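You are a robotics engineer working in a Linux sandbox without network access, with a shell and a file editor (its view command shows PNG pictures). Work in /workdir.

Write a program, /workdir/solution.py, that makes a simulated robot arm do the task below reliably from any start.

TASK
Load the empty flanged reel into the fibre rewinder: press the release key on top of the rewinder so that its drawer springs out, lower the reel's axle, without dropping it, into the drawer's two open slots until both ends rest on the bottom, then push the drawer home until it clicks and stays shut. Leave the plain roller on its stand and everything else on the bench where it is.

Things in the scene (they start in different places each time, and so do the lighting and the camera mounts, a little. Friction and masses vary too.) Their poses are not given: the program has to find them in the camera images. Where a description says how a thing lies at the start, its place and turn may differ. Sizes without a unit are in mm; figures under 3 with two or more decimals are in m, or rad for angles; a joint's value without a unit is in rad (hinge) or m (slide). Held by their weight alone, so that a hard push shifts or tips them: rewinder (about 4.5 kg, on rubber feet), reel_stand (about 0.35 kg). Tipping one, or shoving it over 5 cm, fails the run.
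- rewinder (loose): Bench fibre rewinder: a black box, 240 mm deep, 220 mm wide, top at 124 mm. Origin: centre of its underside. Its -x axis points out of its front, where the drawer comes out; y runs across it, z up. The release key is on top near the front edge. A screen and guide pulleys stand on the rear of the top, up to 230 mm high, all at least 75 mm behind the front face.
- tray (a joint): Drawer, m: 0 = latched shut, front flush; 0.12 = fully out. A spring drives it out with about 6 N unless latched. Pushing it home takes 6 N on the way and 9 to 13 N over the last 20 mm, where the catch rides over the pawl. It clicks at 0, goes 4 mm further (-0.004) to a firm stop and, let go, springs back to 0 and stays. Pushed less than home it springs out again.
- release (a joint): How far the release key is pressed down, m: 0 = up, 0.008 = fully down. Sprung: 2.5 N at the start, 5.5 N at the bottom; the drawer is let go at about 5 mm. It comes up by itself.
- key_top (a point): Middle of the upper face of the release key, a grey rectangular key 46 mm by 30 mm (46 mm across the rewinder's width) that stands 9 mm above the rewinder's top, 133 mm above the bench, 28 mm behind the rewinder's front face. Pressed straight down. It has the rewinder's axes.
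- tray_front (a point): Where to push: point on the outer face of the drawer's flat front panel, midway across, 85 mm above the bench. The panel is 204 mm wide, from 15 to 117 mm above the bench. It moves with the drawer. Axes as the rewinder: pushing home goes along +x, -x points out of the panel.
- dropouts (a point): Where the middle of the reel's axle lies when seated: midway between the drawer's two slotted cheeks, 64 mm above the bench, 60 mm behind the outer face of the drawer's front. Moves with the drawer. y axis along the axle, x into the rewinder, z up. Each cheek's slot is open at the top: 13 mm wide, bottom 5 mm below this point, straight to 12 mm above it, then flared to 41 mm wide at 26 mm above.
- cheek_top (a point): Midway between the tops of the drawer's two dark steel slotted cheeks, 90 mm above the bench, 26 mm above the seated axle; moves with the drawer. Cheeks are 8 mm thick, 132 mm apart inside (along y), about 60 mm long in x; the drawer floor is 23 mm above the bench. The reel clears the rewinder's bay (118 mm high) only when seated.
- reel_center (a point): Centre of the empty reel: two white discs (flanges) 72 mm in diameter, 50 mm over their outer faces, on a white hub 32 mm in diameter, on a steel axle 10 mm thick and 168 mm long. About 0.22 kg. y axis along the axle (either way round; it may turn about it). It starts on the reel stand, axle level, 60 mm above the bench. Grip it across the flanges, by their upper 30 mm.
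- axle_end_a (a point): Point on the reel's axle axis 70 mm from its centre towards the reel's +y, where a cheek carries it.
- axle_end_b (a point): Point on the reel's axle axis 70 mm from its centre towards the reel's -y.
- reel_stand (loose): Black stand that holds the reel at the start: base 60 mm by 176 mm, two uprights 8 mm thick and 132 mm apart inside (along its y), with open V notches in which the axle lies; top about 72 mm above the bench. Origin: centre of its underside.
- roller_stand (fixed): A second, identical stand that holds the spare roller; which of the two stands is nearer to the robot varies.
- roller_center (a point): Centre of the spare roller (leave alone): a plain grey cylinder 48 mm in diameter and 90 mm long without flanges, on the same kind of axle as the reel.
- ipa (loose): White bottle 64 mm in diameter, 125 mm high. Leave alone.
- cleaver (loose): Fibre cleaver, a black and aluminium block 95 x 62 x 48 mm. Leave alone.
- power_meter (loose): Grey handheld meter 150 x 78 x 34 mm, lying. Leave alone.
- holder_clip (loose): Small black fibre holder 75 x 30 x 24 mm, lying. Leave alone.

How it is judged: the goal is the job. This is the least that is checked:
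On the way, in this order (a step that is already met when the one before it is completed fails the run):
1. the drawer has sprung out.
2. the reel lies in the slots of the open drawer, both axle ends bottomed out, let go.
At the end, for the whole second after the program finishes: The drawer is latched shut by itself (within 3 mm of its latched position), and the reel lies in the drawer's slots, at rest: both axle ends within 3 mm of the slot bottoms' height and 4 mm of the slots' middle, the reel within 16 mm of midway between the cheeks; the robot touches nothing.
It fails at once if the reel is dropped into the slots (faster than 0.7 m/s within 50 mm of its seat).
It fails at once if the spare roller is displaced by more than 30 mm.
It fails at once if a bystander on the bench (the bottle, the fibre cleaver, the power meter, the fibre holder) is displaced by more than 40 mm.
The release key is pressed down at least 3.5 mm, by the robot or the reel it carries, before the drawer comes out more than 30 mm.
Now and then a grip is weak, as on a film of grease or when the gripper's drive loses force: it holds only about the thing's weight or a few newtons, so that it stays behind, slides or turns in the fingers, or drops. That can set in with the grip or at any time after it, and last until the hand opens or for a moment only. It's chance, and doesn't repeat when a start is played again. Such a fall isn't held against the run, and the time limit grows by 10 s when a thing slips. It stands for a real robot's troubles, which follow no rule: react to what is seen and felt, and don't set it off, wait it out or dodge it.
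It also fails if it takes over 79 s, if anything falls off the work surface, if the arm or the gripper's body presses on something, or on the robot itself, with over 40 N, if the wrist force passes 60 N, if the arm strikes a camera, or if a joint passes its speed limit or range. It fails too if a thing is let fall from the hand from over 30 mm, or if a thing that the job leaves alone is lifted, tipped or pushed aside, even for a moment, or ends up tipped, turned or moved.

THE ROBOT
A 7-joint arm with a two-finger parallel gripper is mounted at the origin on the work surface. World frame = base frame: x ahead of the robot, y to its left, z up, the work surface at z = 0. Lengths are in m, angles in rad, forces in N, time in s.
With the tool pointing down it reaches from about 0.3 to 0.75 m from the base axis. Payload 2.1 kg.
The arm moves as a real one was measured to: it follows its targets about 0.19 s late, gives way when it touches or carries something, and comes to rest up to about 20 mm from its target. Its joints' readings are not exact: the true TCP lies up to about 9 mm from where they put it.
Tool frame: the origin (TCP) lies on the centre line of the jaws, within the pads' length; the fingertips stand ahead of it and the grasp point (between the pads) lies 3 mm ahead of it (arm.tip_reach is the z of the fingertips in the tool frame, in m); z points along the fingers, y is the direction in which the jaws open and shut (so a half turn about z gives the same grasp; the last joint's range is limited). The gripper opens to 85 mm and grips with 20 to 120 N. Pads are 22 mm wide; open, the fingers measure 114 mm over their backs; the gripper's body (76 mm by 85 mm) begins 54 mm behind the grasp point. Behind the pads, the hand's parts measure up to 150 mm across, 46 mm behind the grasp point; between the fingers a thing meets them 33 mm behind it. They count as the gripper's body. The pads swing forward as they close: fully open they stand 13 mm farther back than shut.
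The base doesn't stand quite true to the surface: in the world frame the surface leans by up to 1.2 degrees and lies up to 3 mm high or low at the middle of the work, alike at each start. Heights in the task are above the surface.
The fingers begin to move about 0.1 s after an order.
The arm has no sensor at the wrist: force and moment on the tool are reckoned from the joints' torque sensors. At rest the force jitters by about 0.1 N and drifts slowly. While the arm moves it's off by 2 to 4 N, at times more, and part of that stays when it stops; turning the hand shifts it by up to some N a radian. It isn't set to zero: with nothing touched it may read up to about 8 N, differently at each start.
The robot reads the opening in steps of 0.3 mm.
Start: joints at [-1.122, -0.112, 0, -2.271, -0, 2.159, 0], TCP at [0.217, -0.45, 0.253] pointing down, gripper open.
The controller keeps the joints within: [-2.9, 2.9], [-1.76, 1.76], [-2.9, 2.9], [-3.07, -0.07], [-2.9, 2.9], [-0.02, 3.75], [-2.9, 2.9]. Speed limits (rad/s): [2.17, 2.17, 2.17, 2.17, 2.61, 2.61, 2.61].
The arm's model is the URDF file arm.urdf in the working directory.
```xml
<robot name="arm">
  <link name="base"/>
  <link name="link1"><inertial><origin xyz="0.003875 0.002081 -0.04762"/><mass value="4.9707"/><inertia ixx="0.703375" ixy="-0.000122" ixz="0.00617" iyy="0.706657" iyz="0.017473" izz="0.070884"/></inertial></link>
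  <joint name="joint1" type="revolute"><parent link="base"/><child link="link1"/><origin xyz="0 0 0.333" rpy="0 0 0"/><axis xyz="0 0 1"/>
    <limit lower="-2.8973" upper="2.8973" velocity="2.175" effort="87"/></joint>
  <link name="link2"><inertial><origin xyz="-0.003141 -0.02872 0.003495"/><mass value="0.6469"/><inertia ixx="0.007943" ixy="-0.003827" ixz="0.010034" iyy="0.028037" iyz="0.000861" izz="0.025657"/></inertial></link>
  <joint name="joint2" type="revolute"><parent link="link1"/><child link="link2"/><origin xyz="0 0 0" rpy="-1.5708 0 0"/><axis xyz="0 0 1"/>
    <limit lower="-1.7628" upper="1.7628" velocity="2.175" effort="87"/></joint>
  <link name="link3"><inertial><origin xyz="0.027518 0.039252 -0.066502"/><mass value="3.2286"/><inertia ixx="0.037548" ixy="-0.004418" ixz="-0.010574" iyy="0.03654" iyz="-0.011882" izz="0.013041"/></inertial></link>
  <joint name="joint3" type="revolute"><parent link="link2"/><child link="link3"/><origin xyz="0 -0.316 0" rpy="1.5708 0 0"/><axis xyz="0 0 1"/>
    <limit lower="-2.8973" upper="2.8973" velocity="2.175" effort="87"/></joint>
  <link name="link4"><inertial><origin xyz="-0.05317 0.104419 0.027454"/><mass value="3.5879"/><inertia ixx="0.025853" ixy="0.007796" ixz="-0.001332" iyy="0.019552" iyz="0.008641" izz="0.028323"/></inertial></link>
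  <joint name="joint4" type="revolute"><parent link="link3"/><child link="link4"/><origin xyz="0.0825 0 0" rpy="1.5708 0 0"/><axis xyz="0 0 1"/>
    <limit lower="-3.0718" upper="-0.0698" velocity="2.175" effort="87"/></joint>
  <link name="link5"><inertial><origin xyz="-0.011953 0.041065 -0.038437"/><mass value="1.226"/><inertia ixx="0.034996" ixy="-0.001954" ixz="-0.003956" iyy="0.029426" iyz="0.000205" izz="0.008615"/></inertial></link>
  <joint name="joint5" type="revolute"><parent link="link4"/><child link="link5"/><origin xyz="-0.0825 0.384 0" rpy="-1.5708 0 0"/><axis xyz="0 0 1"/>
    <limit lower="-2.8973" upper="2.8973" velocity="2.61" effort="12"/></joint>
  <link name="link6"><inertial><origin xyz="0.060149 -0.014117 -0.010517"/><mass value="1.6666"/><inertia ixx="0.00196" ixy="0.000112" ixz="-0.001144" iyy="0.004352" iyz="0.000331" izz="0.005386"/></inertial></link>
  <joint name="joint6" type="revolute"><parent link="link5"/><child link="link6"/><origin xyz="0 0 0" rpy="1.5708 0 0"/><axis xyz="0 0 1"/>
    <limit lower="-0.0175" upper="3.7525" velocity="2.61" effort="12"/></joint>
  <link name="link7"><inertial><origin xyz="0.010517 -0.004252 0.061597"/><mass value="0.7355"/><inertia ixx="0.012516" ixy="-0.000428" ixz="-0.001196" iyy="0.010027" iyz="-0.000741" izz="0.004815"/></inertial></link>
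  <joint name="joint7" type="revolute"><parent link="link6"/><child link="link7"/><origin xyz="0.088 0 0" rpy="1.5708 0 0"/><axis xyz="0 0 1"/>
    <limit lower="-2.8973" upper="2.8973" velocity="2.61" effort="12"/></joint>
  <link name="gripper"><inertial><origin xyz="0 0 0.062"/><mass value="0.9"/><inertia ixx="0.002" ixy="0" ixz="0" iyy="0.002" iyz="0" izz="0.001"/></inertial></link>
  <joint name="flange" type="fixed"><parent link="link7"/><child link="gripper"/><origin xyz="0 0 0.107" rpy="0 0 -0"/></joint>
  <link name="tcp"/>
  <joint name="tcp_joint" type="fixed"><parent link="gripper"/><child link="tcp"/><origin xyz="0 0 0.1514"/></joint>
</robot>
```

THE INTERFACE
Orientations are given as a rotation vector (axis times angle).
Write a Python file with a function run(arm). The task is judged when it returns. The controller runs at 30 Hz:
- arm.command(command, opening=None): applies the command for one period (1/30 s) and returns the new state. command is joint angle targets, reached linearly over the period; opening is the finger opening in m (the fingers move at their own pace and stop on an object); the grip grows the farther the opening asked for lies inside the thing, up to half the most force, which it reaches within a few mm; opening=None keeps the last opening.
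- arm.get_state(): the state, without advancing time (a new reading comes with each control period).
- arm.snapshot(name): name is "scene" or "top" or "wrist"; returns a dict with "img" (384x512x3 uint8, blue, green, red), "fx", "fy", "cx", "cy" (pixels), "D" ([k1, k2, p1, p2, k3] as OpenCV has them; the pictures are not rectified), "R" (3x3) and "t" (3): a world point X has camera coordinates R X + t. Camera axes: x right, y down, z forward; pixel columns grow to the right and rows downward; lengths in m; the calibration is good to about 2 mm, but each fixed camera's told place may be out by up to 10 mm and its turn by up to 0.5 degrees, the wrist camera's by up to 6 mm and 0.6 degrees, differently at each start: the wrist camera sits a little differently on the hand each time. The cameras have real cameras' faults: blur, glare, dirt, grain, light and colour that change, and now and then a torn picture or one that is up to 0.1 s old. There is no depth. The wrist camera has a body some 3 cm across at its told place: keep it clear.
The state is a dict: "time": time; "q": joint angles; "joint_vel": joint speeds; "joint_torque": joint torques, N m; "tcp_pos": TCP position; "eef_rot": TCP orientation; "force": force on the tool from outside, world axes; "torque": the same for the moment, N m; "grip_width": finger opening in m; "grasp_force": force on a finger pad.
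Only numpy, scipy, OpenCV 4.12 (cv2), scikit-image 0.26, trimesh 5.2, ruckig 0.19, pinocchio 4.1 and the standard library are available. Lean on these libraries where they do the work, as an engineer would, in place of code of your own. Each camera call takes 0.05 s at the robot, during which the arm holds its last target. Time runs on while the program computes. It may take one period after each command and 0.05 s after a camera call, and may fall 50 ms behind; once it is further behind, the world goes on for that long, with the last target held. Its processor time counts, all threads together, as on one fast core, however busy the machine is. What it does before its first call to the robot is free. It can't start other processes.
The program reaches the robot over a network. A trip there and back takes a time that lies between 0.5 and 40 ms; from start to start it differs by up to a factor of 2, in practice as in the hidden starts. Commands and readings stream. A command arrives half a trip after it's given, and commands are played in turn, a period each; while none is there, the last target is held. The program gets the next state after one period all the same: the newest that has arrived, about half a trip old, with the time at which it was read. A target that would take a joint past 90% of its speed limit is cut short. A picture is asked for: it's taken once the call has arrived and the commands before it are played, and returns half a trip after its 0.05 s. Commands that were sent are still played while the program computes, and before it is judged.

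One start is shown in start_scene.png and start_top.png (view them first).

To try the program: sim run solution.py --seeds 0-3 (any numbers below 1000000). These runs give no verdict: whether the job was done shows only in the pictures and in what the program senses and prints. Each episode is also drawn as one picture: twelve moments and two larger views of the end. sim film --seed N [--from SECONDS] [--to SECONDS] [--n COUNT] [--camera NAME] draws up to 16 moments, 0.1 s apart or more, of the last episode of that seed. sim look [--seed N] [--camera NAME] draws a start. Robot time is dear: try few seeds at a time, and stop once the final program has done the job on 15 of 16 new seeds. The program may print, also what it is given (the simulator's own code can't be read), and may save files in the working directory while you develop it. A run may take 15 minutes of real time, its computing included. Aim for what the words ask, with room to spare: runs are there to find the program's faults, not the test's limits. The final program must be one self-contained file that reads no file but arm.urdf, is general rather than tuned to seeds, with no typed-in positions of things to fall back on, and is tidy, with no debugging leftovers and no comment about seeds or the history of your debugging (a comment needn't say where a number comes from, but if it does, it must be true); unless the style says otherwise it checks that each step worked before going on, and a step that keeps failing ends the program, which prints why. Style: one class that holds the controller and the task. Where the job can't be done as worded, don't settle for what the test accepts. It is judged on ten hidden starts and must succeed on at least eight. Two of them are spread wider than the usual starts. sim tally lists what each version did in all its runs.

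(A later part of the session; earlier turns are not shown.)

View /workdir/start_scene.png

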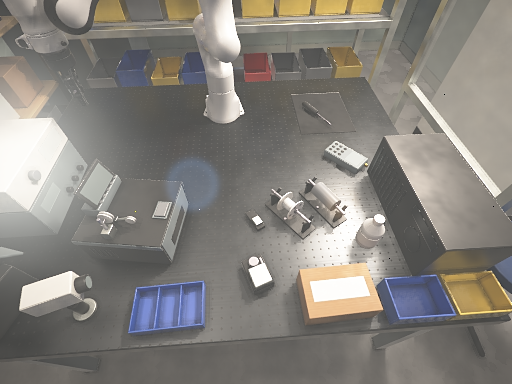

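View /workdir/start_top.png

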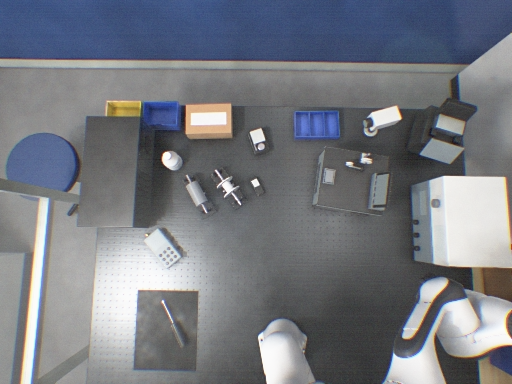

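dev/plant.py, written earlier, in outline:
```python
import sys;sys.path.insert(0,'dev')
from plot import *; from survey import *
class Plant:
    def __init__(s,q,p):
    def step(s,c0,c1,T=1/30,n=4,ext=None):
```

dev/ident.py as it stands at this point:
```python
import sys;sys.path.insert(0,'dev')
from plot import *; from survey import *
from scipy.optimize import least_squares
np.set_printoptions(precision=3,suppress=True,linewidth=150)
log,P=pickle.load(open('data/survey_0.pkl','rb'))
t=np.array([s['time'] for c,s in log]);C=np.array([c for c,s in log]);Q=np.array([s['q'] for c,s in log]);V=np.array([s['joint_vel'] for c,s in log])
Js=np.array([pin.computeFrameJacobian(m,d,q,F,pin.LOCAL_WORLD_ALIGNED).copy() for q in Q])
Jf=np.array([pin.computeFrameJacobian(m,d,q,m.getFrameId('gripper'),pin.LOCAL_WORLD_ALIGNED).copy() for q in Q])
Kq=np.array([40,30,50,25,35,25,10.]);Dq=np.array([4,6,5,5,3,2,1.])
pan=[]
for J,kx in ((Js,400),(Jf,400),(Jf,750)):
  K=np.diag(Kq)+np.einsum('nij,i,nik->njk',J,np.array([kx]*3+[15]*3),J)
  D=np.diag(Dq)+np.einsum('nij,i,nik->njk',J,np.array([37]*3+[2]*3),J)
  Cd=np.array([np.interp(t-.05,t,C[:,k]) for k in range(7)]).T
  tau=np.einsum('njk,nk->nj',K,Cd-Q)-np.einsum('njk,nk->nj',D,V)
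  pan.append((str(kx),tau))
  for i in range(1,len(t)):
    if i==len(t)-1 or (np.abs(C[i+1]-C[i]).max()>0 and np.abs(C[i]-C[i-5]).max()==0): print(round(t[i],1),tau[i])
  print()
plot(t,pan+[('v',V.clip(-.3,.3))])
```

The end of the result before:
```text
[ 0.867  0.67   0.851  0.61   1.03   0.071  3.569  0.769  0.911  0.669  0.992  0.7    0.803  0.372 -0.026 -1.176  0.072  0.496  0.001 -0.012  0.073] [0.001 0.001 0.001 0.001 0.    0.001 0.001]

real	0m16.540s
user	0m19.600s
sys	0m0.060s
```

```bash
cd /workdir; cat > dev/tune.py <<'E'
import sys;sys.path.insert(0,'dev')
from plant import *
p0=np.load('dev/plant.npy')
FR=np.array([.75,.9,.65,1,.7,.8,.37]);OFF=np.array([0,-1.2,0,.5,0,0,.07])
q0=np.array([-1.122, -0.112, 0, -2.271, -0, 2.159, 0])
way=[([.45,-.15,.3],0,2),([.5,-.15,.26],-1.6,1.6),([.51,-.16,.17],-1.6,1),([.51,-.16,.14],-1.6,1),([.4,.2,.2],.5,2),([.41,.21,.09],.55,1.2),([.41,.21,.2],.55,1),([.6,-.05,.2],-1.3,2),([.604,-.053,.2],-1.3,.4),([.604,-.053,.09],-1.3,2)]
ref=[];ends=[];q=q0.copy();P,R=fk(q0);y=-1.122
for p,Y,T in way:
    n=int(T*30)
    for i in range(n):
        u=(i+1)/n;u=10*u**3-15*u**4+6*u**5
        q=ik(P+(p-P)*u,down(y+(Y-y)*u),q);ref.append(q)
    ref+= [q]*24; ends.append(len(ref)-1);P=np.array(p);y=Y
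ref=np.array(ref)
def trial(ki,boost,kp,ff,lead,e0,seed,lag=5,show=False):
    rg=np.random.default_rng(seed);p=p0.copy();p[7:14]*=rg.uniform(.7,1.3,7);p[14:]+=rg.normal(0,.2,7)*FR
    pl=Plant(q0,p);dl=3+seed%2;cs=[q0]*6;tau=OFF.copy();s=np.zeros(7);out=[];q=q0
    for i in range(len(ref)):
        r=ref[i];v=(r-ref[max(i-1,0)])*30;e=ref[max(i-lag,0)]-q
        J=pin.computeFrameJacobian(m,d,r,G,pin.LOCAL_WORLD_ALIGNED)
        K=np.diag(Kq)+J.T@(np.array([350]*3+[10]*3)[:,None]*J)
        s=np.clip(s+v/30/.0005,-1,1)
        vv=np.abs(v).max()
        tau+=(ki*K@np.clip(e,-.01,.01)+boost*FR*np.clip(e/e0,-1,1))/30/(1+(vv/.3)**2)
        c=r+lead*v+kp*e+np.linalg.solve(K,tau+ff*FR*s)
        cs.append(c);q=pl.step(cs[-dl-2],cs[-dl-1],n=2)+rg.normal(0,4e-5,7);out.append(q)
    E=np.array([fk(a)[0]-fk(ref[max(i-lag+1,0)])[0] for i,a in enumerate(out)])*1e3
    if show: plot(np.arange(len(E))/30,[('E',E),('q',np.array(out)[lag-1:].__sub__(ref[:1-lag]).tolist()+[[0]*7]*(lag-1))])
    N=np.linalg.norm(E,axis=1);ends_=np.array(ends)
    return [N[ends_-15].mean(),N[ends_].mean(),N[ends_].max(),N[-70:].max(),np.abs(np.array(out)[ends_]-ref[ends_]).max()*1e3]
if __name__=='__main__':
  for a in [(0,0,0,0,0,1),(2,0,0,0,0,1),(0,0,0,.8,.06,1),(2,0,0,.8,.06,1),(2,0,.4,.8,.06,1),(3,0,.4,.8,.06,1),(2,1.5,.4,.8,.06,.002),(2,3,.4,.8,.06,.003),(1,2,.4,.8,.06,.002),(2,1.5,.4,.6,.06,.002),(2,1.5,.4,1,.06,.002),(2,1.5,.4,.8,.09,.002),(2,1.5,.4,.8,.03,.002),(2,1.5,.7,.8,.06,.002)]:
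    print(a,np.mean([trial(*a,s) for s in range(4)],0))
E
python3 dev/tune.py
```

```text
(0, 0, 0, 0, 0, 1) [ 4.333  4.16   8.684 13.829 39.818]
(2, 0, 0, 0, 0, 1) [ 5.562  4.464 10.259 10.93  40.239]
(0, 0, 0, 0.8, 0.06, 1) [ 3.429  3.295  6.655  4.436 15.962]
(2, 0, 0, 0.8, 0.06, 1) [ 4.149  2.577  6.76   8.366 23.126]
(2, 0, 0.4, 0.8, 0.06, 1) [ 3.103  2.266  5.473  5.073 17.693]
(3, 0, 0.4, 0.8, 0.06, 1) [ 3.503  2.473  6.652  5.383 19.604]
(2, 1.5, 0.4, 0.8, 0.06, 0.002) [ 4.017  2.834  7.198  3.952 21.981]
(2, 3, 0.4, 0.8, 0.06, 0.003) [ 4.048  3.258  6.489  8.116 15.885]
(1, 2, 0.4, 0.8, 0.06, 0.002) [ 4.102  2.972  6.387  4.39  25.723]
(2, 1.5, 0.4, 0.6, 0.06, 0.002) [ 3.829  2.459  6.044  4.253 15.013]
(2, 1.5, 0.4, 1, 0.06, 0.002) [ 4.108  3.149  8.053  4.404 30.003]
(2, 1.5, 0.4, 0.8, 0.09, 0.002) [ 3.195  2.566  5.865  4.173 24.606]
(2, 1.5, 0.4, 0.8, 0.03, 0.002) [ 4.488  2.989  7.89   6.03  23.753]
(2, 1.5, 0.7, 0.8, 0.06, 0.002) [ 2.994  2.179  5.519  4.438 17.664]
```

```bash
cd /workdir; python3 - <<'E'
s=open('dev/tune.py').read()
s=s[:s.index('def trial')]+'''
def trial(ki,boost,kp,ff,e0,v0,lag,ma,seed,show=False):
    rg=np.random.default_rng(seed);p=p0.copy();p[7:14]*=rg.uniform(.7,1.3,7);p[14:]+=rg.normal(0,.2,7)*FR
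    pl=Plant(q0,p);dl=[3.2,3.9,3.5,3.6][seed%4];cs=[q0]*7;tau=OFF.copy();s=np.zeros(7);out=[];q=q0;vp=np.zeros(7)
    def at(L,x):
        x=max(x,0);i=int(x);return L[i]+(x-i)*(L[min(i+1,len(L)-1)]-L[i])
    for i in range(len(ref)):
        r=ref[i];v=(r-ref[max(i-1,0)])*30;e=at(ref,i-lag)-q;a=(v-vp)*30;vp=v
        J=pin.computeFrameJacobian(m,d,r,G,pin.LOCAL_WORLD_ALIGNED)
        K=np.diag(Kq)+J.T@(np.array([350]*3+[10]*3)[:,None]*J)
        D=np.diag(Dq)+J.T@(np.array([32]*3+[1.2]*3)[:,None]*J)
        M=pin.crba(m,d,r); M=np.triu(M)+np.triu(M,1).T
        s=np.clip(s+v/30/.0005,-1,1)
        vv=np.abs(v).max()
        tau+=(ki*K@np.clip(e,-.01,.01)+boost*FR*np.clip(e/e0,-1,1))/30/(1+(vv/v0)**2)
        c=r+kp*e+np.linalg.solve(K,tau+ff*FR*s+D@v+ma*M@a)
        cs.append(c);q=pl.step(at(cs,len(cs)-2-dl),at(cs,len(cs)-1-dl),n=2)+rg.normal(0,4e-5,7);out.append(q)
    E=np.array([fk(a)[0]-fk(at(ref,i-3.6))[0] for i,a in enumerate(out)])*1e3
    if show: plot(np.arange(len(E))/30,[('E',E),('q',[a-at(ref,i-3.6) for i,a in enumerate(out)])])
    N=np.linalg.norm(E,axis=1);ends_=np.array(ends)
    return [N[ends_-15].mean(),N[ends_].mean(),N[ends_].max(),N[-70:].max(),np.abs(np.array(out)[ends_]-ref[ends_]).max()*1e3]
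def ev(a): return np.mean([trial(*a,s) for s in range(4)],0)
if __name__=='__main__':
  from multiprocessing import Pool
  mu=np.log([2,1,.5,.8,.003,.2,4.6,1]);sd=np.array([.6,.8,.5,.2,.5,.8,.08,.3]);rg=np.random.default_rng(0)
  with Pool(4) as P:
    for it in range(6):
      A=mu+sd*rg.normal(size=(32,8));R=np.array(P.map(ev,np.exp(A)));c=R@[1,1,.4,.5,.1];b=np.argsort(c)[:8]
      mu=A[b].mean(0);sd=.5*sd+.5*A[b].std(0);print(np.exp(mu),ev(np.exp(mu)))
  trial(*np.exp(mu),1,True)
'''
open('dev/tune.py','w').write(s)
E
time OMP_NUM_THREADS=1 OPENBLAS_NUM_THREADS=1 python3 dev/tune.py
```

```bash
cd /workdir; cat > dev/ortho.py <<'E'
import cv2,numpy as np,pickle
def proj(p,X):
    c=X@p['R'].T+p['t'];x=c[...,0]/c[...,2];y=c[...,1]/c[...,2];r=x*x+y*y;k=p['D']
    f=1+r*(k[0]+r*(k[1]+r*k[4]))
    return np.stack([p['fx']*(x*f+2*k[2]*x*y+k[3]*(r+2*x*x))+p['cx'],p['fy']*(y*f+2*k[3]*x*y+k[2]*(r+2*y*y))+p['cy']],-1)
def ortho(p,c,yaw,half=.15,res=.0004):
    g=np.arange(-half,half+1e-9,res);a,b=np.meshgrid(g,-g)
    X=np.stack([c[0]+a*np.cos(yaw)-b*np.sin(yaw),c[1]+a*np.sin(yaw)+b*np.cos(yaw),a*0+c[2]],-1)
    im=cv2.remap(p['img'],proj(p,X).astype(np.float32),None,cv2.INTER_CUBIC)
    for v in np.arange(-half,half,.02):
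        v=round(v/.02)*.02;u=int(round((v+half)/res));cv2.line(im,(u,0),(u,8),(0,255,255));cv2.putText(im,'%d'%round(v*1e3),(u-10,20),0,.35,(0,255,255))
        u=int(round((half-v)/res));cv2.line(im,(0,u),(8,u),(0,255,255));cv2.putText(im,'%d'%round(v*1e3),(10,u+4),0,.35,(0,255,255))
    return im
def back(p,uv,z):
    n=cv2.undistortPoints(np.array(uv,float).reshape(-1,1,2),np.array([[p['fx'],0,p['cx']],[0,p['fy'],p['cy']],[0,0,1]]),np.array(p['D']))[:,0]
    r=np.c_[n,np.ones(len(n))]@p['R'];C=-p['R'].T@p['t'];return C+r*((z-C[2])/r[:,2:])
E
python3 -c "
import sys;sys.path.insert(0,'dev')
from ortho import *
log,P=pickle.load(open('data/survey_0.pkl','rb'))
W=[p for p in P if p['name']=='wrist'][1:]
out=[]
for p,uv in ((W[0],[(502,210),(418,504)]),(W[1],[(1008-768,160),(1402-768,269)])):
  X=back(p,(np.array(uv)+.5)/1.5-.5,.124);print(X,np.linalg.norm(X[1]-X[0]));y=X[1]-X[0];yaw=np.arctan2(y[1],y[0])-np.pi/2
  c=X.mean(0)+.12*np.array([np.cos(yaw),np.sin(yaw),0]);print(c,yaw);out.append(ortho(p,c,yaw))
o2=[ortho(p,c,yaw) for p in P[:2]]
cv2.imwrite('m2.png',np.vstack([np.hstack(out),np.hstack(o2)]))
"
```

View /workdir/m2.png

```text
[1.807 0.598 0.425 0.758 0.003 0.294 4.61  1.054] [1.054 0.557 1.318 2.644 5.046]
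[1.757 0.571 0.427 0.669 0.004 0.324 4.625 1.036] [1.221 0.561 1.179 2.577 4.561]
[1.525 0.413 0.472 0.721 0.005 0.347 4.641 1.071] [1.056 0.348 0.705 2.401 2.782]
[1.298 0.433 0.497 0.763 0.007 0.287 4.556 1.049] [0.923 0.37  0.726 2.546 2.775]
[1.407 0.427 0.438 0.791 0.007 0.305 4.495 1.105] [0.885 0.327 0.675 2.594 2.557]
[1.412 0.449 0.516 0.785 0.008 0.3   4.541 1.052] [0.873 0.364 0.729 2.546 2.635]

real	0m34.965s
user	2m3.393s
sys	0m0.108s
```

```text
[[ 0.41655985 -0.06570596  0.124     ]
 [ 0.63091438 -0.11633621  0.124     ]] 0.22025278357394032
[ 0.49615231 -0.20780755  0.124     ] -1.8027438929419795
[[ 0.42164333 -0.06398942  0.124     ]
 [ 0.63118772 -0.1159454   0.124     ]] 0.21588949596590473
[ 0.49753632 -0.20644055  0.124     ] -1.8138421737956647
```

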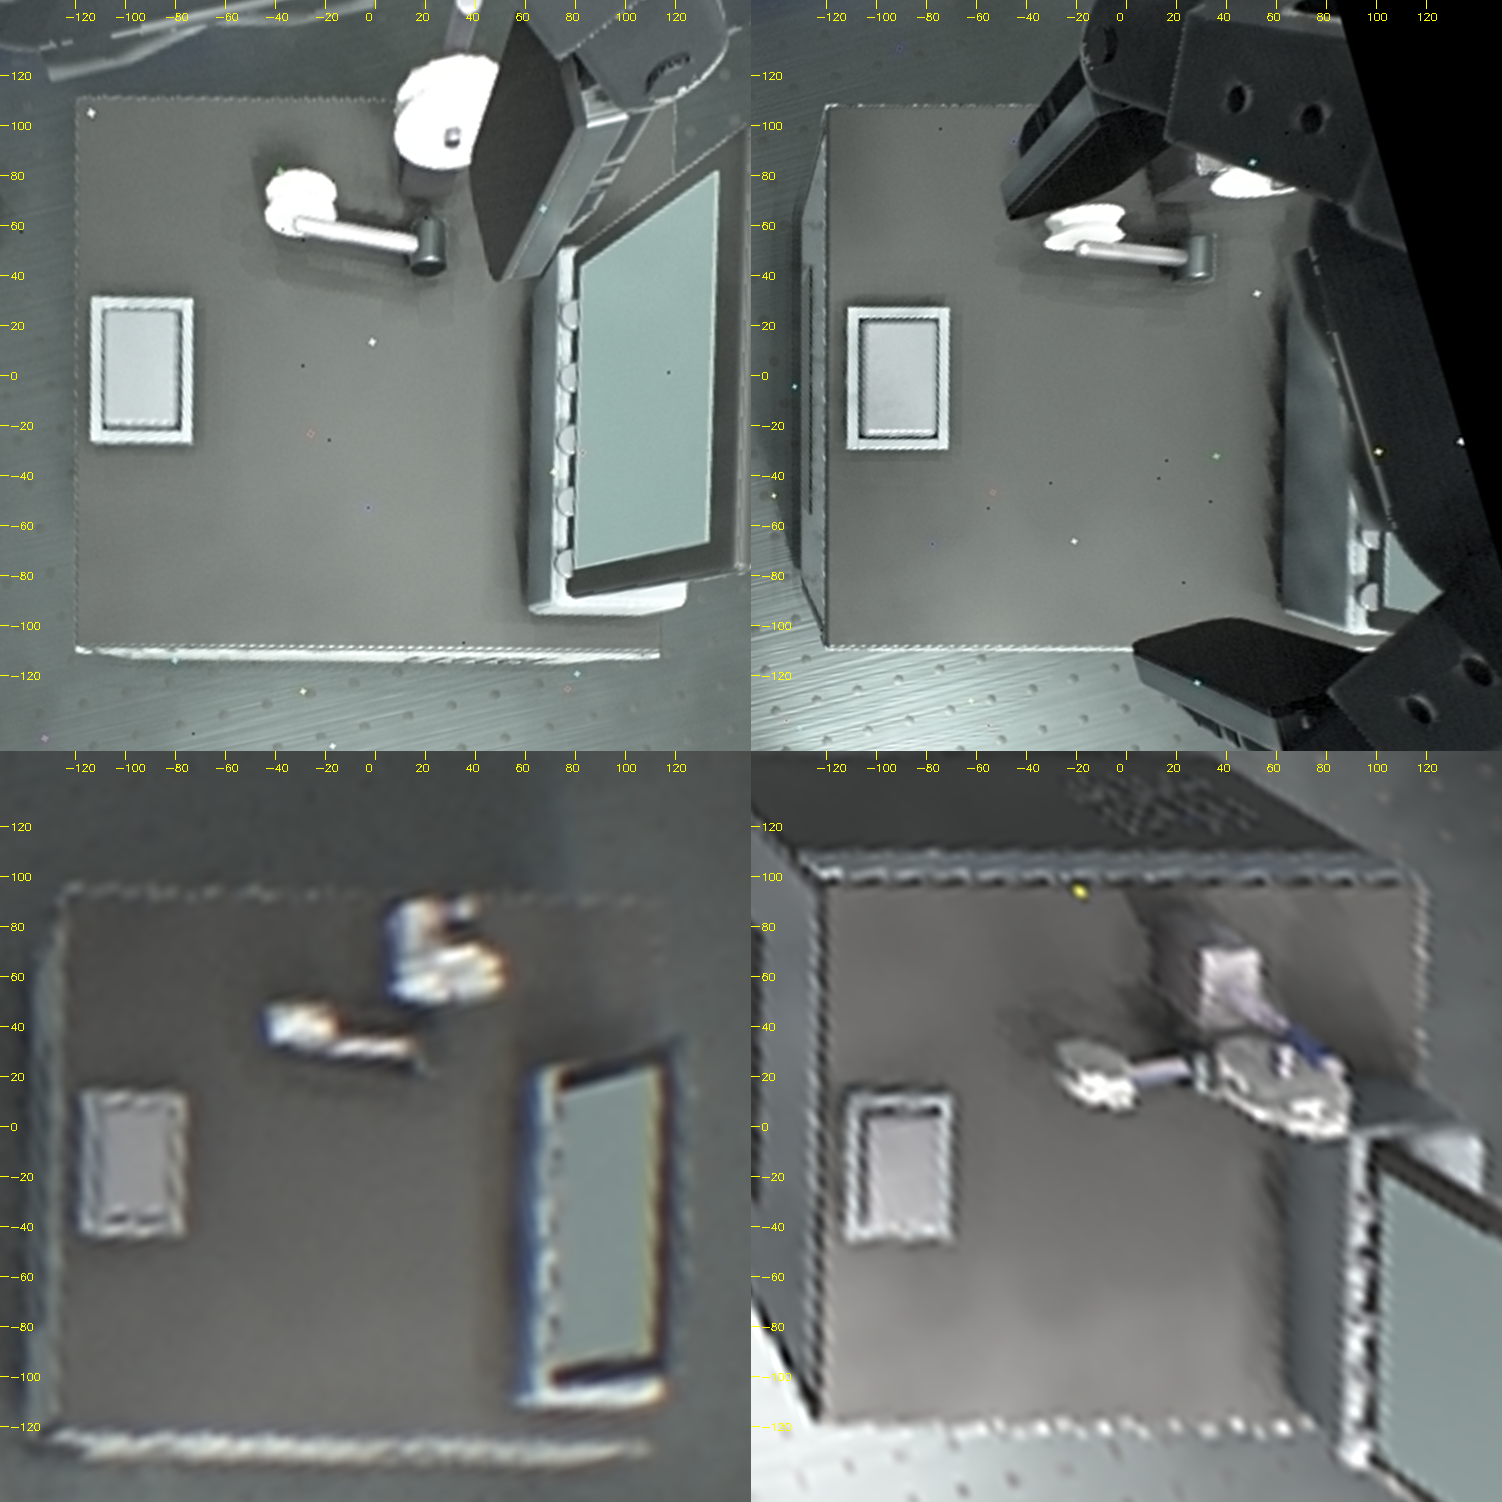

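```bash
cd /workdir; python3 -c "
import sys;sys.path.insert(0,'dev')
from ortho import *
from scipy.spatial.transform import Rotation as Rot
np.set_printoptions(precision=1,suppress=True)
log,P=pickle.load(open('data/survey_0.pkl','rb'))
W=[p for p in P if p['name']=='wrist'][1:]
def eye(p,c,y): return Rot.from_euler('z',-y).apply(-p['R'].T@p['t']-np.array(c))*1e3
e0=eye(W[0],[.49615,-.2078,0],-1.8027);e1=eye(P[0],[.4975,-.2064,0],-1.8138)
for a,b in zip([(82,42),(137,82),(134,-66),(80,-77)],[(75,15),(113,22),(110,-90),(74,-96)]):
  a=np.r_[a,124.];b=np.r_[b,124.]+[3,15,0];A=0;B=0
  for e,x in((e0,a),(e1,b)):
    u=(x-e)/np.linalg.norm(x-e);M=np.eye(3)-np.outer(u,u);A=A+M;B=B+M@e
  print(np.linalg.solve(A,B))
I=[cv2.imread(f'pics/look_{i}.png') for i in range(7,13)]
cv2.imwrite('m.png',np.vstack([np.hstack([cv2.resize(x[130:280,150:290],None,fx=3.5,fy=3.5,interpolation=cv2.INTER_CUBIC) for x in I[i:i+3]]) for i in (0,3)]))
"; for s in $(seq 10 33); do sim look --seed $s --camera top | tail -1 | sed 's/picture: //' | xargs -I{} cp {} data/top_$s.png;  sim look --seed $s --camera scene | tail -1 | sed 's/picture: //' | xargs -I{} cp {} data/scene_$s.png; done; for s in 1 2 3 4 5 6; do cp pics/look_$s.png data/scene_$s.png; cp pics/look_$((s+6)).png data/top_$s.png; done; ls data | wc -l; sim tally
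```

View /workdir/m.png

```text
[ 67.4  21.4 161.3]
[ 81.7  13.  226. ]
[ 77.1 -89.5 231. ]
[ 58.6 -88.4 183.5]
61
version 1, dev/survey.py: 1 runs, on seeds 4; peak wrist force 1 N, highest fall 0 mm, largest shift of a thing to be left alone 0 mm
The program as it stands hasn't run.
```

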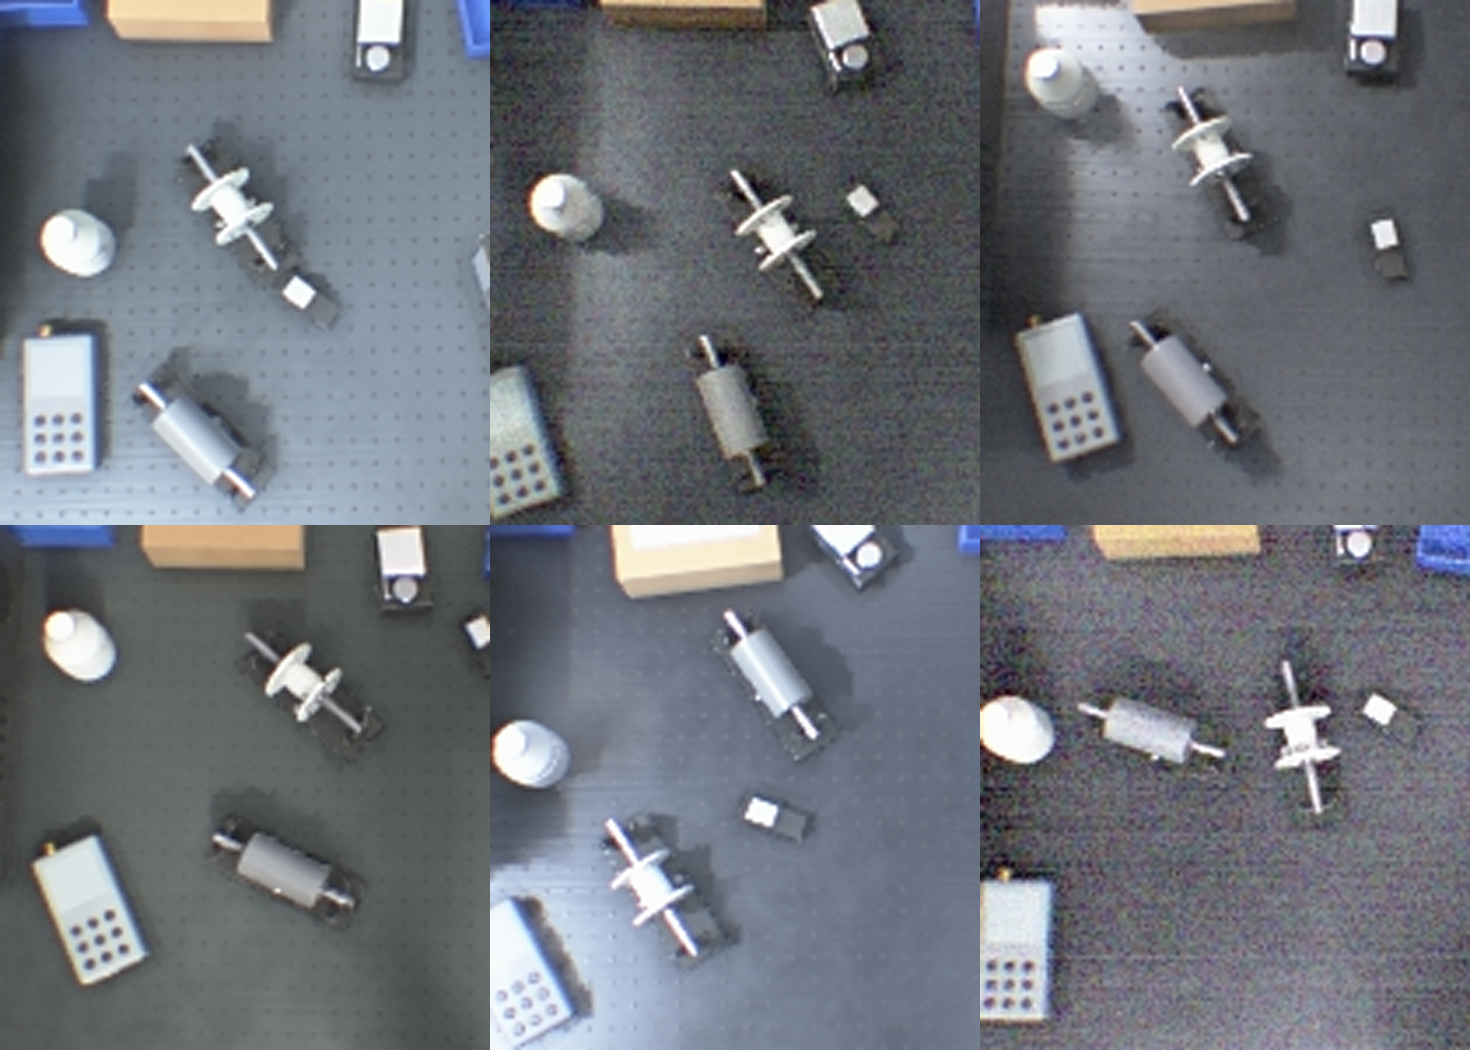

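```bash
cd /workdir; cat > dev/vision.py <<'E'
import cv2
import numpy as np
import pinocchio as pin
from scipy import ndimage
from scipy.spatial.transform import Rotation

X, Y, Z = np.eye(3)


# ---------------------------------------------------------------- geometry

def pose(position, yaw=0.0, pitch=0.0):
    """4x4 transform: turned about z by yaw, then about its own y by pitch."""
    T = np.eye(4)
    T[:3, :3] = pin.rpy.rpyToMatrix(0.0, pitch, yaw)
    T[:3, 3] = position
    return T


def nudge(step):
    """4x4 transform from a shift and a rotation vector."""
    T = np.eye(4)
    T[:3, :3] = pin.exp3(np.asarray(step[3:6], float))
    T[:3, 3] = step[:3]
    return T


def apply(T, points):
    return np.asarray(points) @ T[:3, :3].T + T[:3, 3]


def unit(v):
    return v / (np.linalg.norm(v, axis=-1, keepdims=True) + 1e-12)


def heading(T):
    """Yaw of a frame, taken from its y axis."""
    return np.arctan2(-T[0, 1], T[1, 1])


def wrap(angle, period=2 * np.pi):
    return (angle + period / 2) % period - period / 2


# ---------------------------------------------------------------- edge models
# A model maps the eye's place in the thing's frame to rows of
# (point, tangent, direction of the brighter side or 0 if that is unknown).

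def line(a, b, count, bright=(0, 0, 0)):
    a, b = np.array(a) / 1000, np.array(b) / 1000
    points = a + np.outer((np.arange(count) + 0.5) / count, b - a)
    return np.hstack([points, np.tile(np.r_[unit(b - a), bright], (count, 1))])


def outline(corners, counts):
    """Edges of a polygon (in mm) that is brighter inside."""
    corners = np.array(corners, float)
    return [line(a, b, n, unit(corners.mean(0) - (a + b) / 2))
            for a, b, n in zip(corners, np.roll(corners, -1, 0), counts)]


BEZEL = outline([(-112, -28.5, 126), (-112, 28.5, 126), (-72, 28.5, 126), (-72, -28.5, 126)], (14, 10, 14, 10))
SCREEN = outline([(65, -89, 170), (65, 17, 170), (81, 17, 226), (81, -89, 226)], (8, 3, 8, 3))
LID = [line((-120, -110, 124), (-120, 110, 124), 24),
       line((-120, -110, 124), (60, -110, 124), 14),
       line((-120, 110, 124), (60, 110, 124), 14)]


def rewinder_from_afar(eye):
    return np.vstack(BEZEL + SCREEN + LID)


def rewinder_edges(eye):
    return np.vstack(BEZEL + LID)


def reel_edges(eye, swell=0.0):
    """The reel's bright silhouette, grown by swell to allow for blur."""
    parts = np.array([(0.005, -0.084, 0.084), (0.016, -0.021, 0.021),
                      (0.036, -0.025, -0.021), (0.036, 0.021, 0.025)]) + [swell, -swell, swell]
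    radial = unit(eye * [1, 0, 1])
    across = np.cross(Y, radial)
    points, tangents = [], []
    for (radius, y0, y1), count in zip(parts[:2], (34, 10)):
        lean = radius / np.linalg.norm(eye[::2])
        for side in (-1, 1):
            points.append(radius * (side * across * np.sqrt(1 - lean ** 2) + lean * radial)
                          + np.outer(np.linspace(y0 + 0.002, y1 - 0.002, count), Y))
            tangents.append(np.tile(Y, (count, 1)))
    for (radius, y0, y1), count in zip(parts[[0, 2, 3]], (10, 44, 44)):
        angle = (np.arange(count) + 0.5) * 2 * np.pi / count
        spoke = np.outer(np.cos(angle), radial) + np.outer(np.sin(angle), across)
        for y in (y0, y1):
            points.append(radius * spoke + y * Y)
            tangents.append(np.cross(Y, spoke))
    points, tangents = np.vstack(points), np.vstack(tangents)
    normal = unit(np.cross(tangents, points - eye))
    points, tangents, normal = np.vstack([points] * 2), np.vstack([tangents] * 2), np.vstack([normal, -normal])

    def covered(targets):
        ray = targets - eye
        nearest = -(ray[:, ::2] @ eye[::2]) / (ray[:, ::2] ** 2).sum(1)
        hit = np.zeros(len(ray), bool)
        for radius, y0, y1 in parts:
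            ends = (np.array([[y0], [y1]]) - eye[1]) / (ray[:, 1] + 1e-12)
            t = np.clip(nearest, ends.min(0), ends.max(0))
            hit |= np.linalg.norm(eye[::2] + t[:, None] * ray[:, ::2], axis=1) < radius
        return hit

    keep = ~covered(points - 0.0002 * normal) & ~covered(points - 0.003 * normal) & covered(points + 0.0002 * normal)
    return np.hstack([points, tangents, normal])[keep]


def reel_from_afar(eye):
    return reel_edges(eye, 0.0015)


# ---------------------------------------------------------------- vision

def prepare(shots):
    """One view from pictures taken at one place, with grain and hot pixels taken out."""
    grey = np.median([cv2.cvtColor(s["img"], cv2.COLOR_BGR2GRAY) for s in shots], axis=0).astype(np.float32)
    local = cv2.medianBlur(grey, 3)
    grey = np.where(grey - cv2.morphologyEx(grey, cv2.MORPH_OPEN, np.ones((2, 2))) > 70, local, grey)
    view = dict(shots[-1], grey=cv2.GaussianBlur(grey, (0, 0), 0.7), camera=np.eye(4))
    view["camera"][:3, :3] = view["R"].T
    view["camera"][:3, 3] = -view["R"].T @ view["t"]
    return view


def project(view, points, camera=None):
    camera = view["camera"] if camera is None else camera
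    local = (points - camera[:3, 3]) @ camera[:3, :3]
    depth = np.maximum(local[..., 2], 1e-3)
    x, y = np.clip(local[..., 0] / depth, -1.3, 1.3), np.clip(local[..., 1] / depth, -1.3, 1.3)
    k1, k2, p1, p2, k3 = view["D"]
    r2 = x * x + y * y
    scale = 1 + r2 * (k1 + r2 * (k2 + r2 * k3))
    return np.stack([view["fx"] * (x * scale + 2 * p1 * x * y + p2 * (r2 + 2 * x * x)) + view["cx"],
                     view["fy"] * (y * scale + 2 * p2 * x * y + p1 * (r2 + 2 * y * y)) + view["cy"]], -1)


def sample(image, pixels):
    return cv2.remap(image, pixels.astype(np.float32), None, cv2.INTER_LINEAR, borderMode=cv2.BORDER_REPLICATE)


def edge_maps(view, xs, ys, height):
    """The view rectified onto a level plane, as 16 maps of edges by their bright side and 8 by direction alone."""
    grid = np.stack(np.broadcast_arrays(xs[:, None], ys[None, :], height), -1)
    pixels = project(view, grid)
    flat = sample(view["grey"], pixels)
    gx, gy = cv2.Sobel(flat, cv2.CV_32F, 0, 1) / 8, cv2.Sobel(flat, cv2.CV_32F, 1, 0) / 8
    size = np.hypot(gx, gy) + 1e-6
    seen = sample(view["clear"], pixels) > 0.99
    floor = 1.5 + 1.5 * np.median(size[seen]) if seen.any() else 1.0
    strength = (seen * size / (size + floor)).astype(np.float32)
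    cosines = [(gx * np.float32(np.cos(a)) + gy * np.float32(np.sin(a))) / size for a in np.arange(8) * np.pi / 8]
    signed = [c * c * c * strength for c in cosines]
    unsigned = [((c * c) ** 2 - 0.375) * 1.6 * strength for c in cosines]
    return np.array(signed + [-s for s in signed] + unsigned)


def search(view, model, height, plane, low, high, yaws, cell, tile=0.2):
    """Match score [yaw, x, y] of a model whose origin lies at a height, over the area from low to high."""
    pad = int(0.23 / cell)
    counts = np.ceil((np.asarray(high) - low) / cell).astype(int)
    xs, ys = (low[k] + cell * np.arange(-pad, counts[k] + pad) for k in (0, 1))
    maps = edge_maps(view, xs, ys, plane)
    eye = view["camera"][:3, 3]
    score = np.zeros((len(yaws), *counts), np.float32)
    spans = [np.array_split(np.arange(n), int(np.ceil(n * cell / tile - 0.05))) for n in counts]
    for rows in spans[0]:
        for cols in spans[1]:
            centre = np.r_[low + cell * np.array([rows.mean(), cols.mean()]), height]
            windows = np.lib.stride_tricks.sliding_window_view(maps, (len(rows), len(cols)), (1, 2))
            for k, yaw in enumerate(yaws):
                T = pose(centre, yaw)
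                edges = model((eye - centre) @ T[:3, :3])
                points = apply(T, edges[:, :3])
                rays = np.array([points, points + 0.001 * edges[:, 3:6] @ T[:3, :3].T,
                                 points + 0.001 * edges[:, 6:] @ T[:3, :3].T]) - eye
                at, along, bright = (eye + rays * ((plane - eye[2]) / rays[..., 2:]))[..., :2]
                normal = (along - at)[:, ::-1] * [-1, 1]
                flip = ((bright - at) * normal).sum(1) < 0
                sector = np.rint(np.arctan2(normal[:, 1], normal[:, 0]) * 8 / np.pi).astype(int) + 8 * flip
                channel = np.where(edges[:, 6:].any(1), sector % 16, 16 + sector % 8)
                offset = np.clip(np.rint((at - centre[:2]) / cell).astype(int), -pad, pad) + pad
                score[k, rows[0]:rows[-1] + 1, cols[0]:cols[-1] + 1] = windows[
                    channel, rows[0] + offset[:, 0], cols[0] + offset[:, 1]].mean(0)
    return score


def peaks(score, low, yaws, cell, height, count):
    """The best matches at least 4 cm apart, as (score, pose)."""
    best, found, reach = score.max(0), [], int(0.04 / cell)
    for _ in range(count):
        i, j = np.unravel_index(best.argmax(), best.shape)
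        found.append((best[i, j], pose((low[0] + i * cell, low[1] + j * cell, height), yaws[score[:, i, j].argmax()])))
        best[max(i - reach, 0):i + reach, max(j - reach, 0):j + reach] = -1
    return found
E
cat > dev/t_coarse.py <<'E'
import sys,pickle,glob,time;sys.path.insert(0,'dev')
from vision import *
cv2.setNumThreads(1)
log,P=pickle.load(open('data/survey_0.pkl','rb'))
out=[]
for s in [1,2,3,4,5,6]+list(range(10,34)):
    v=prepare([dict(P[0],img=cv2.imread(f'data/top_{s}.png'))]);v['clear']=np.ones((384,512),np.float32)
    im=v['img'].copy();im=cv2.resize(im,None,fx=1.5,fy=1.5);txt=''
    for model,h,pl,yaws in((rewinder_from_afar,0,.124,np.radians(np.arange(0,360,5))),(reel_from_afar,.06,.06,np.radians(np.arange(0,180,7.5)))):
        t=time.time();low=np.array([.2,-.5])
        sc=search(v,model,h,pl,low,(.8,.5),yaws,.0033);f=peaks(sc,low,yaws,.0033,h,3)
        T=f[0][1];txt+=' | %s %s %4.0f %.1fs'%(np.round([x[0] for x in f],2),T[:2,3].round(2),np.degrees(heading(T)),time.time()-t)
        for u in project(v,apply(T,model(apply(np.linalg.inv(T),v['camera'][:3,3]))[:,:3])): cv2.circle(im,tuple(((u+.5)*1.5).astype(int)),0,(0,0,255))
    print(s,txt);out.append(im[160:420,220:640])
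cv2.imwrite('m.png',np.vstack([np.hstack(out[i:i+5]) for i in range(0,30,5)]))
E
OMP_NUM_THREADS=1 python3 dev/t_coarse.py
```

View /workdir/m.png

```text
1  | [0.57 0.41 0.38] [ 0.47 -0.14]  -70 0.2s | [0.71 0.29 0.27] [0.58 0.27]  128 0.4s
2  | [0.53 0.35 0.34] [ 0.58 -0.29] -105 0.2s | [0.67 0.29 0.27] [0.55 0.21]  128 0.3s
3  | [0.54 0.41 0.39] [ 0.66 -0.27]  -85 0.2s | [0.48 0.29 0.29] [0.64 0.27]  120 0.4s
4  | [0.59 0.44 0.4 ] [ 0.48 -0.2 ] -105 0.2s | [0.7  0.31 0.3 ] [0.63 0.19]  142 0.3s
5  | [0.66 0.37 0.34] [ 0.5  -0.19]  -95 0.2s | [0.58 0.29 0.28] [0.4  0.34]  128 0.3s
6  | [0.42 0.35 0.33] [ 0.54 -0.29]  -90 0.2s | [0.68 0.27 0.25] [0.57 0.17]  105 0.3s
10  | [0.51 0.39 0.37] [ 0.61 -0.28] -105 0.2s | [0.72 0.27 0.25] [0.64 0.29]  150 0.3s
11  | [0.52 0.33 0.32] [ 0.48 -0.22] -105 0.2s | [0.67 0.29 0.25] [0.52 0.14]  120 0.3s
12  | [0.52 0.4  0.35] [ 0.54 -0.24] -100 0.2s | [0.74 0.33 0.31] [0.6  0.38]  150 0.3s
13  | [0.49 0.34 0.33] [ 0.49 -0.14]  -95 0.2s | [0.6  0.3  0.27] [0.66 0.25]  135 0.3s
14  | [0.48 0.37 0.37] [ 0.55 -0.26]  -80 0.2s | [0.61 0.27 0.27] [0.54 0.32]  135 0.4s
15  | [0.56 0.36 0.35] [ 0.51 -0.28] -105 0.2s | [0.7  0.3  0.27] [0.51 0.14]  142 0.4s
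16  | [0.54 0.35 0.34] [ 0.62 -0.17]  -95 0.2s | [0.64 0.26 0.26] [0.59 0.2 ]  158 0.4s
17  | [0.65 0.39 0.36] [ 0.49 -0.36]  -95 0.2s | [0.68 0.32 0.29] [0.53 0.17]  135 0.3s
18  | [0.59 0.38 0.37] [ 0.62 -0.23] -105 0.2s | [0.72 0.3  0.28] [0.59 0.33]  158 0.4s
19  | [0.56 0.39 0.35] [ 0.57 -0.11] -105 0.2s | [0.7  0.27 0.25] [0.42 0.26]  135 0.4s
20  | [0.51 0.36 0.34] [ 0.5  -0.33]  -90 0.2s | [0.68 0.28 0.27] [0.55 0.3 ]  165 0.4s
21  | [0.64 0.36 0.36] [ 0.47 -0.32] -105 0.2s | [0.52 0.29 0.29] [0.49 0.19]  112 0.4s
22  | [0.57 0.39 0.39] [ 0.55 -0.31]  -85 0.2s | [0.56 0.29 0.28] [0.44 0.34]   -0 0.3s
23  | [0.51 0.41 0.39] [ 0.6  -0.24] -105 0.2s | [0.71 0.29 0.29] [0.6  0.25]  120 0.3s
24  | [0.62 0.39 0.38] [ 0.6  -0.33]  -90 0.2s | [0.57 0.32 0.3 ] [0.61 0.33]  112 0.3s
25  | [0.47 0.39 0.36] [ 0.49 -0.25]  -90 0.2s | [0.61 0.26 0.25] [0.66 0.15]  150 0.3s
26  | [0.51 0.39 0.39] [ 0.43 -0.34]  -85 0.2s | [0.67 0.29 0.27] [0.48 0.33]  135 0.4s
27  | [0.5  0.38 0.34] [ 0.65 -0.27] -100 0.2s | [0.61 0.34 0.31] [0.56 0.28]  135 0.4s
28  | [0.58 0.37 0.35] [ 0.63 -0.28] -110 0.2s | [0.57 0.3  0.3 ] [0.57 0.25]   -0 0.4s
29  | [0.54 0.39 0.38] [ 0.49 -0.28]  -95 0.2s | [0.64 0.28 0.27] [0.66 0.09]  105 0.4s
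30  | [0.57 0.44 0.43] [ 0.48 -0.28]  -85 0.2s | [0.72 0.29 0.29] [0.41 0.25]  105 0.4s
31  | [0.41 0.36 0.34] [ 0.47 -0.32]  -95 0.2s | [0.7  0.29 0.25] [0.68 0.12]   98 0.4s
32  | [0.65 0.38 0.35] [ 0.64 -0.31]  -95 0.2s | [0.58 0.3  0.29] [0.57 0.28]  135 0.4s
33  | [0.51 0.37 0.37] [ 0.65 -0.22] -100 0.2s | [0.57 0.28 0.28] [0.66 0.14]  128 0.3s
```

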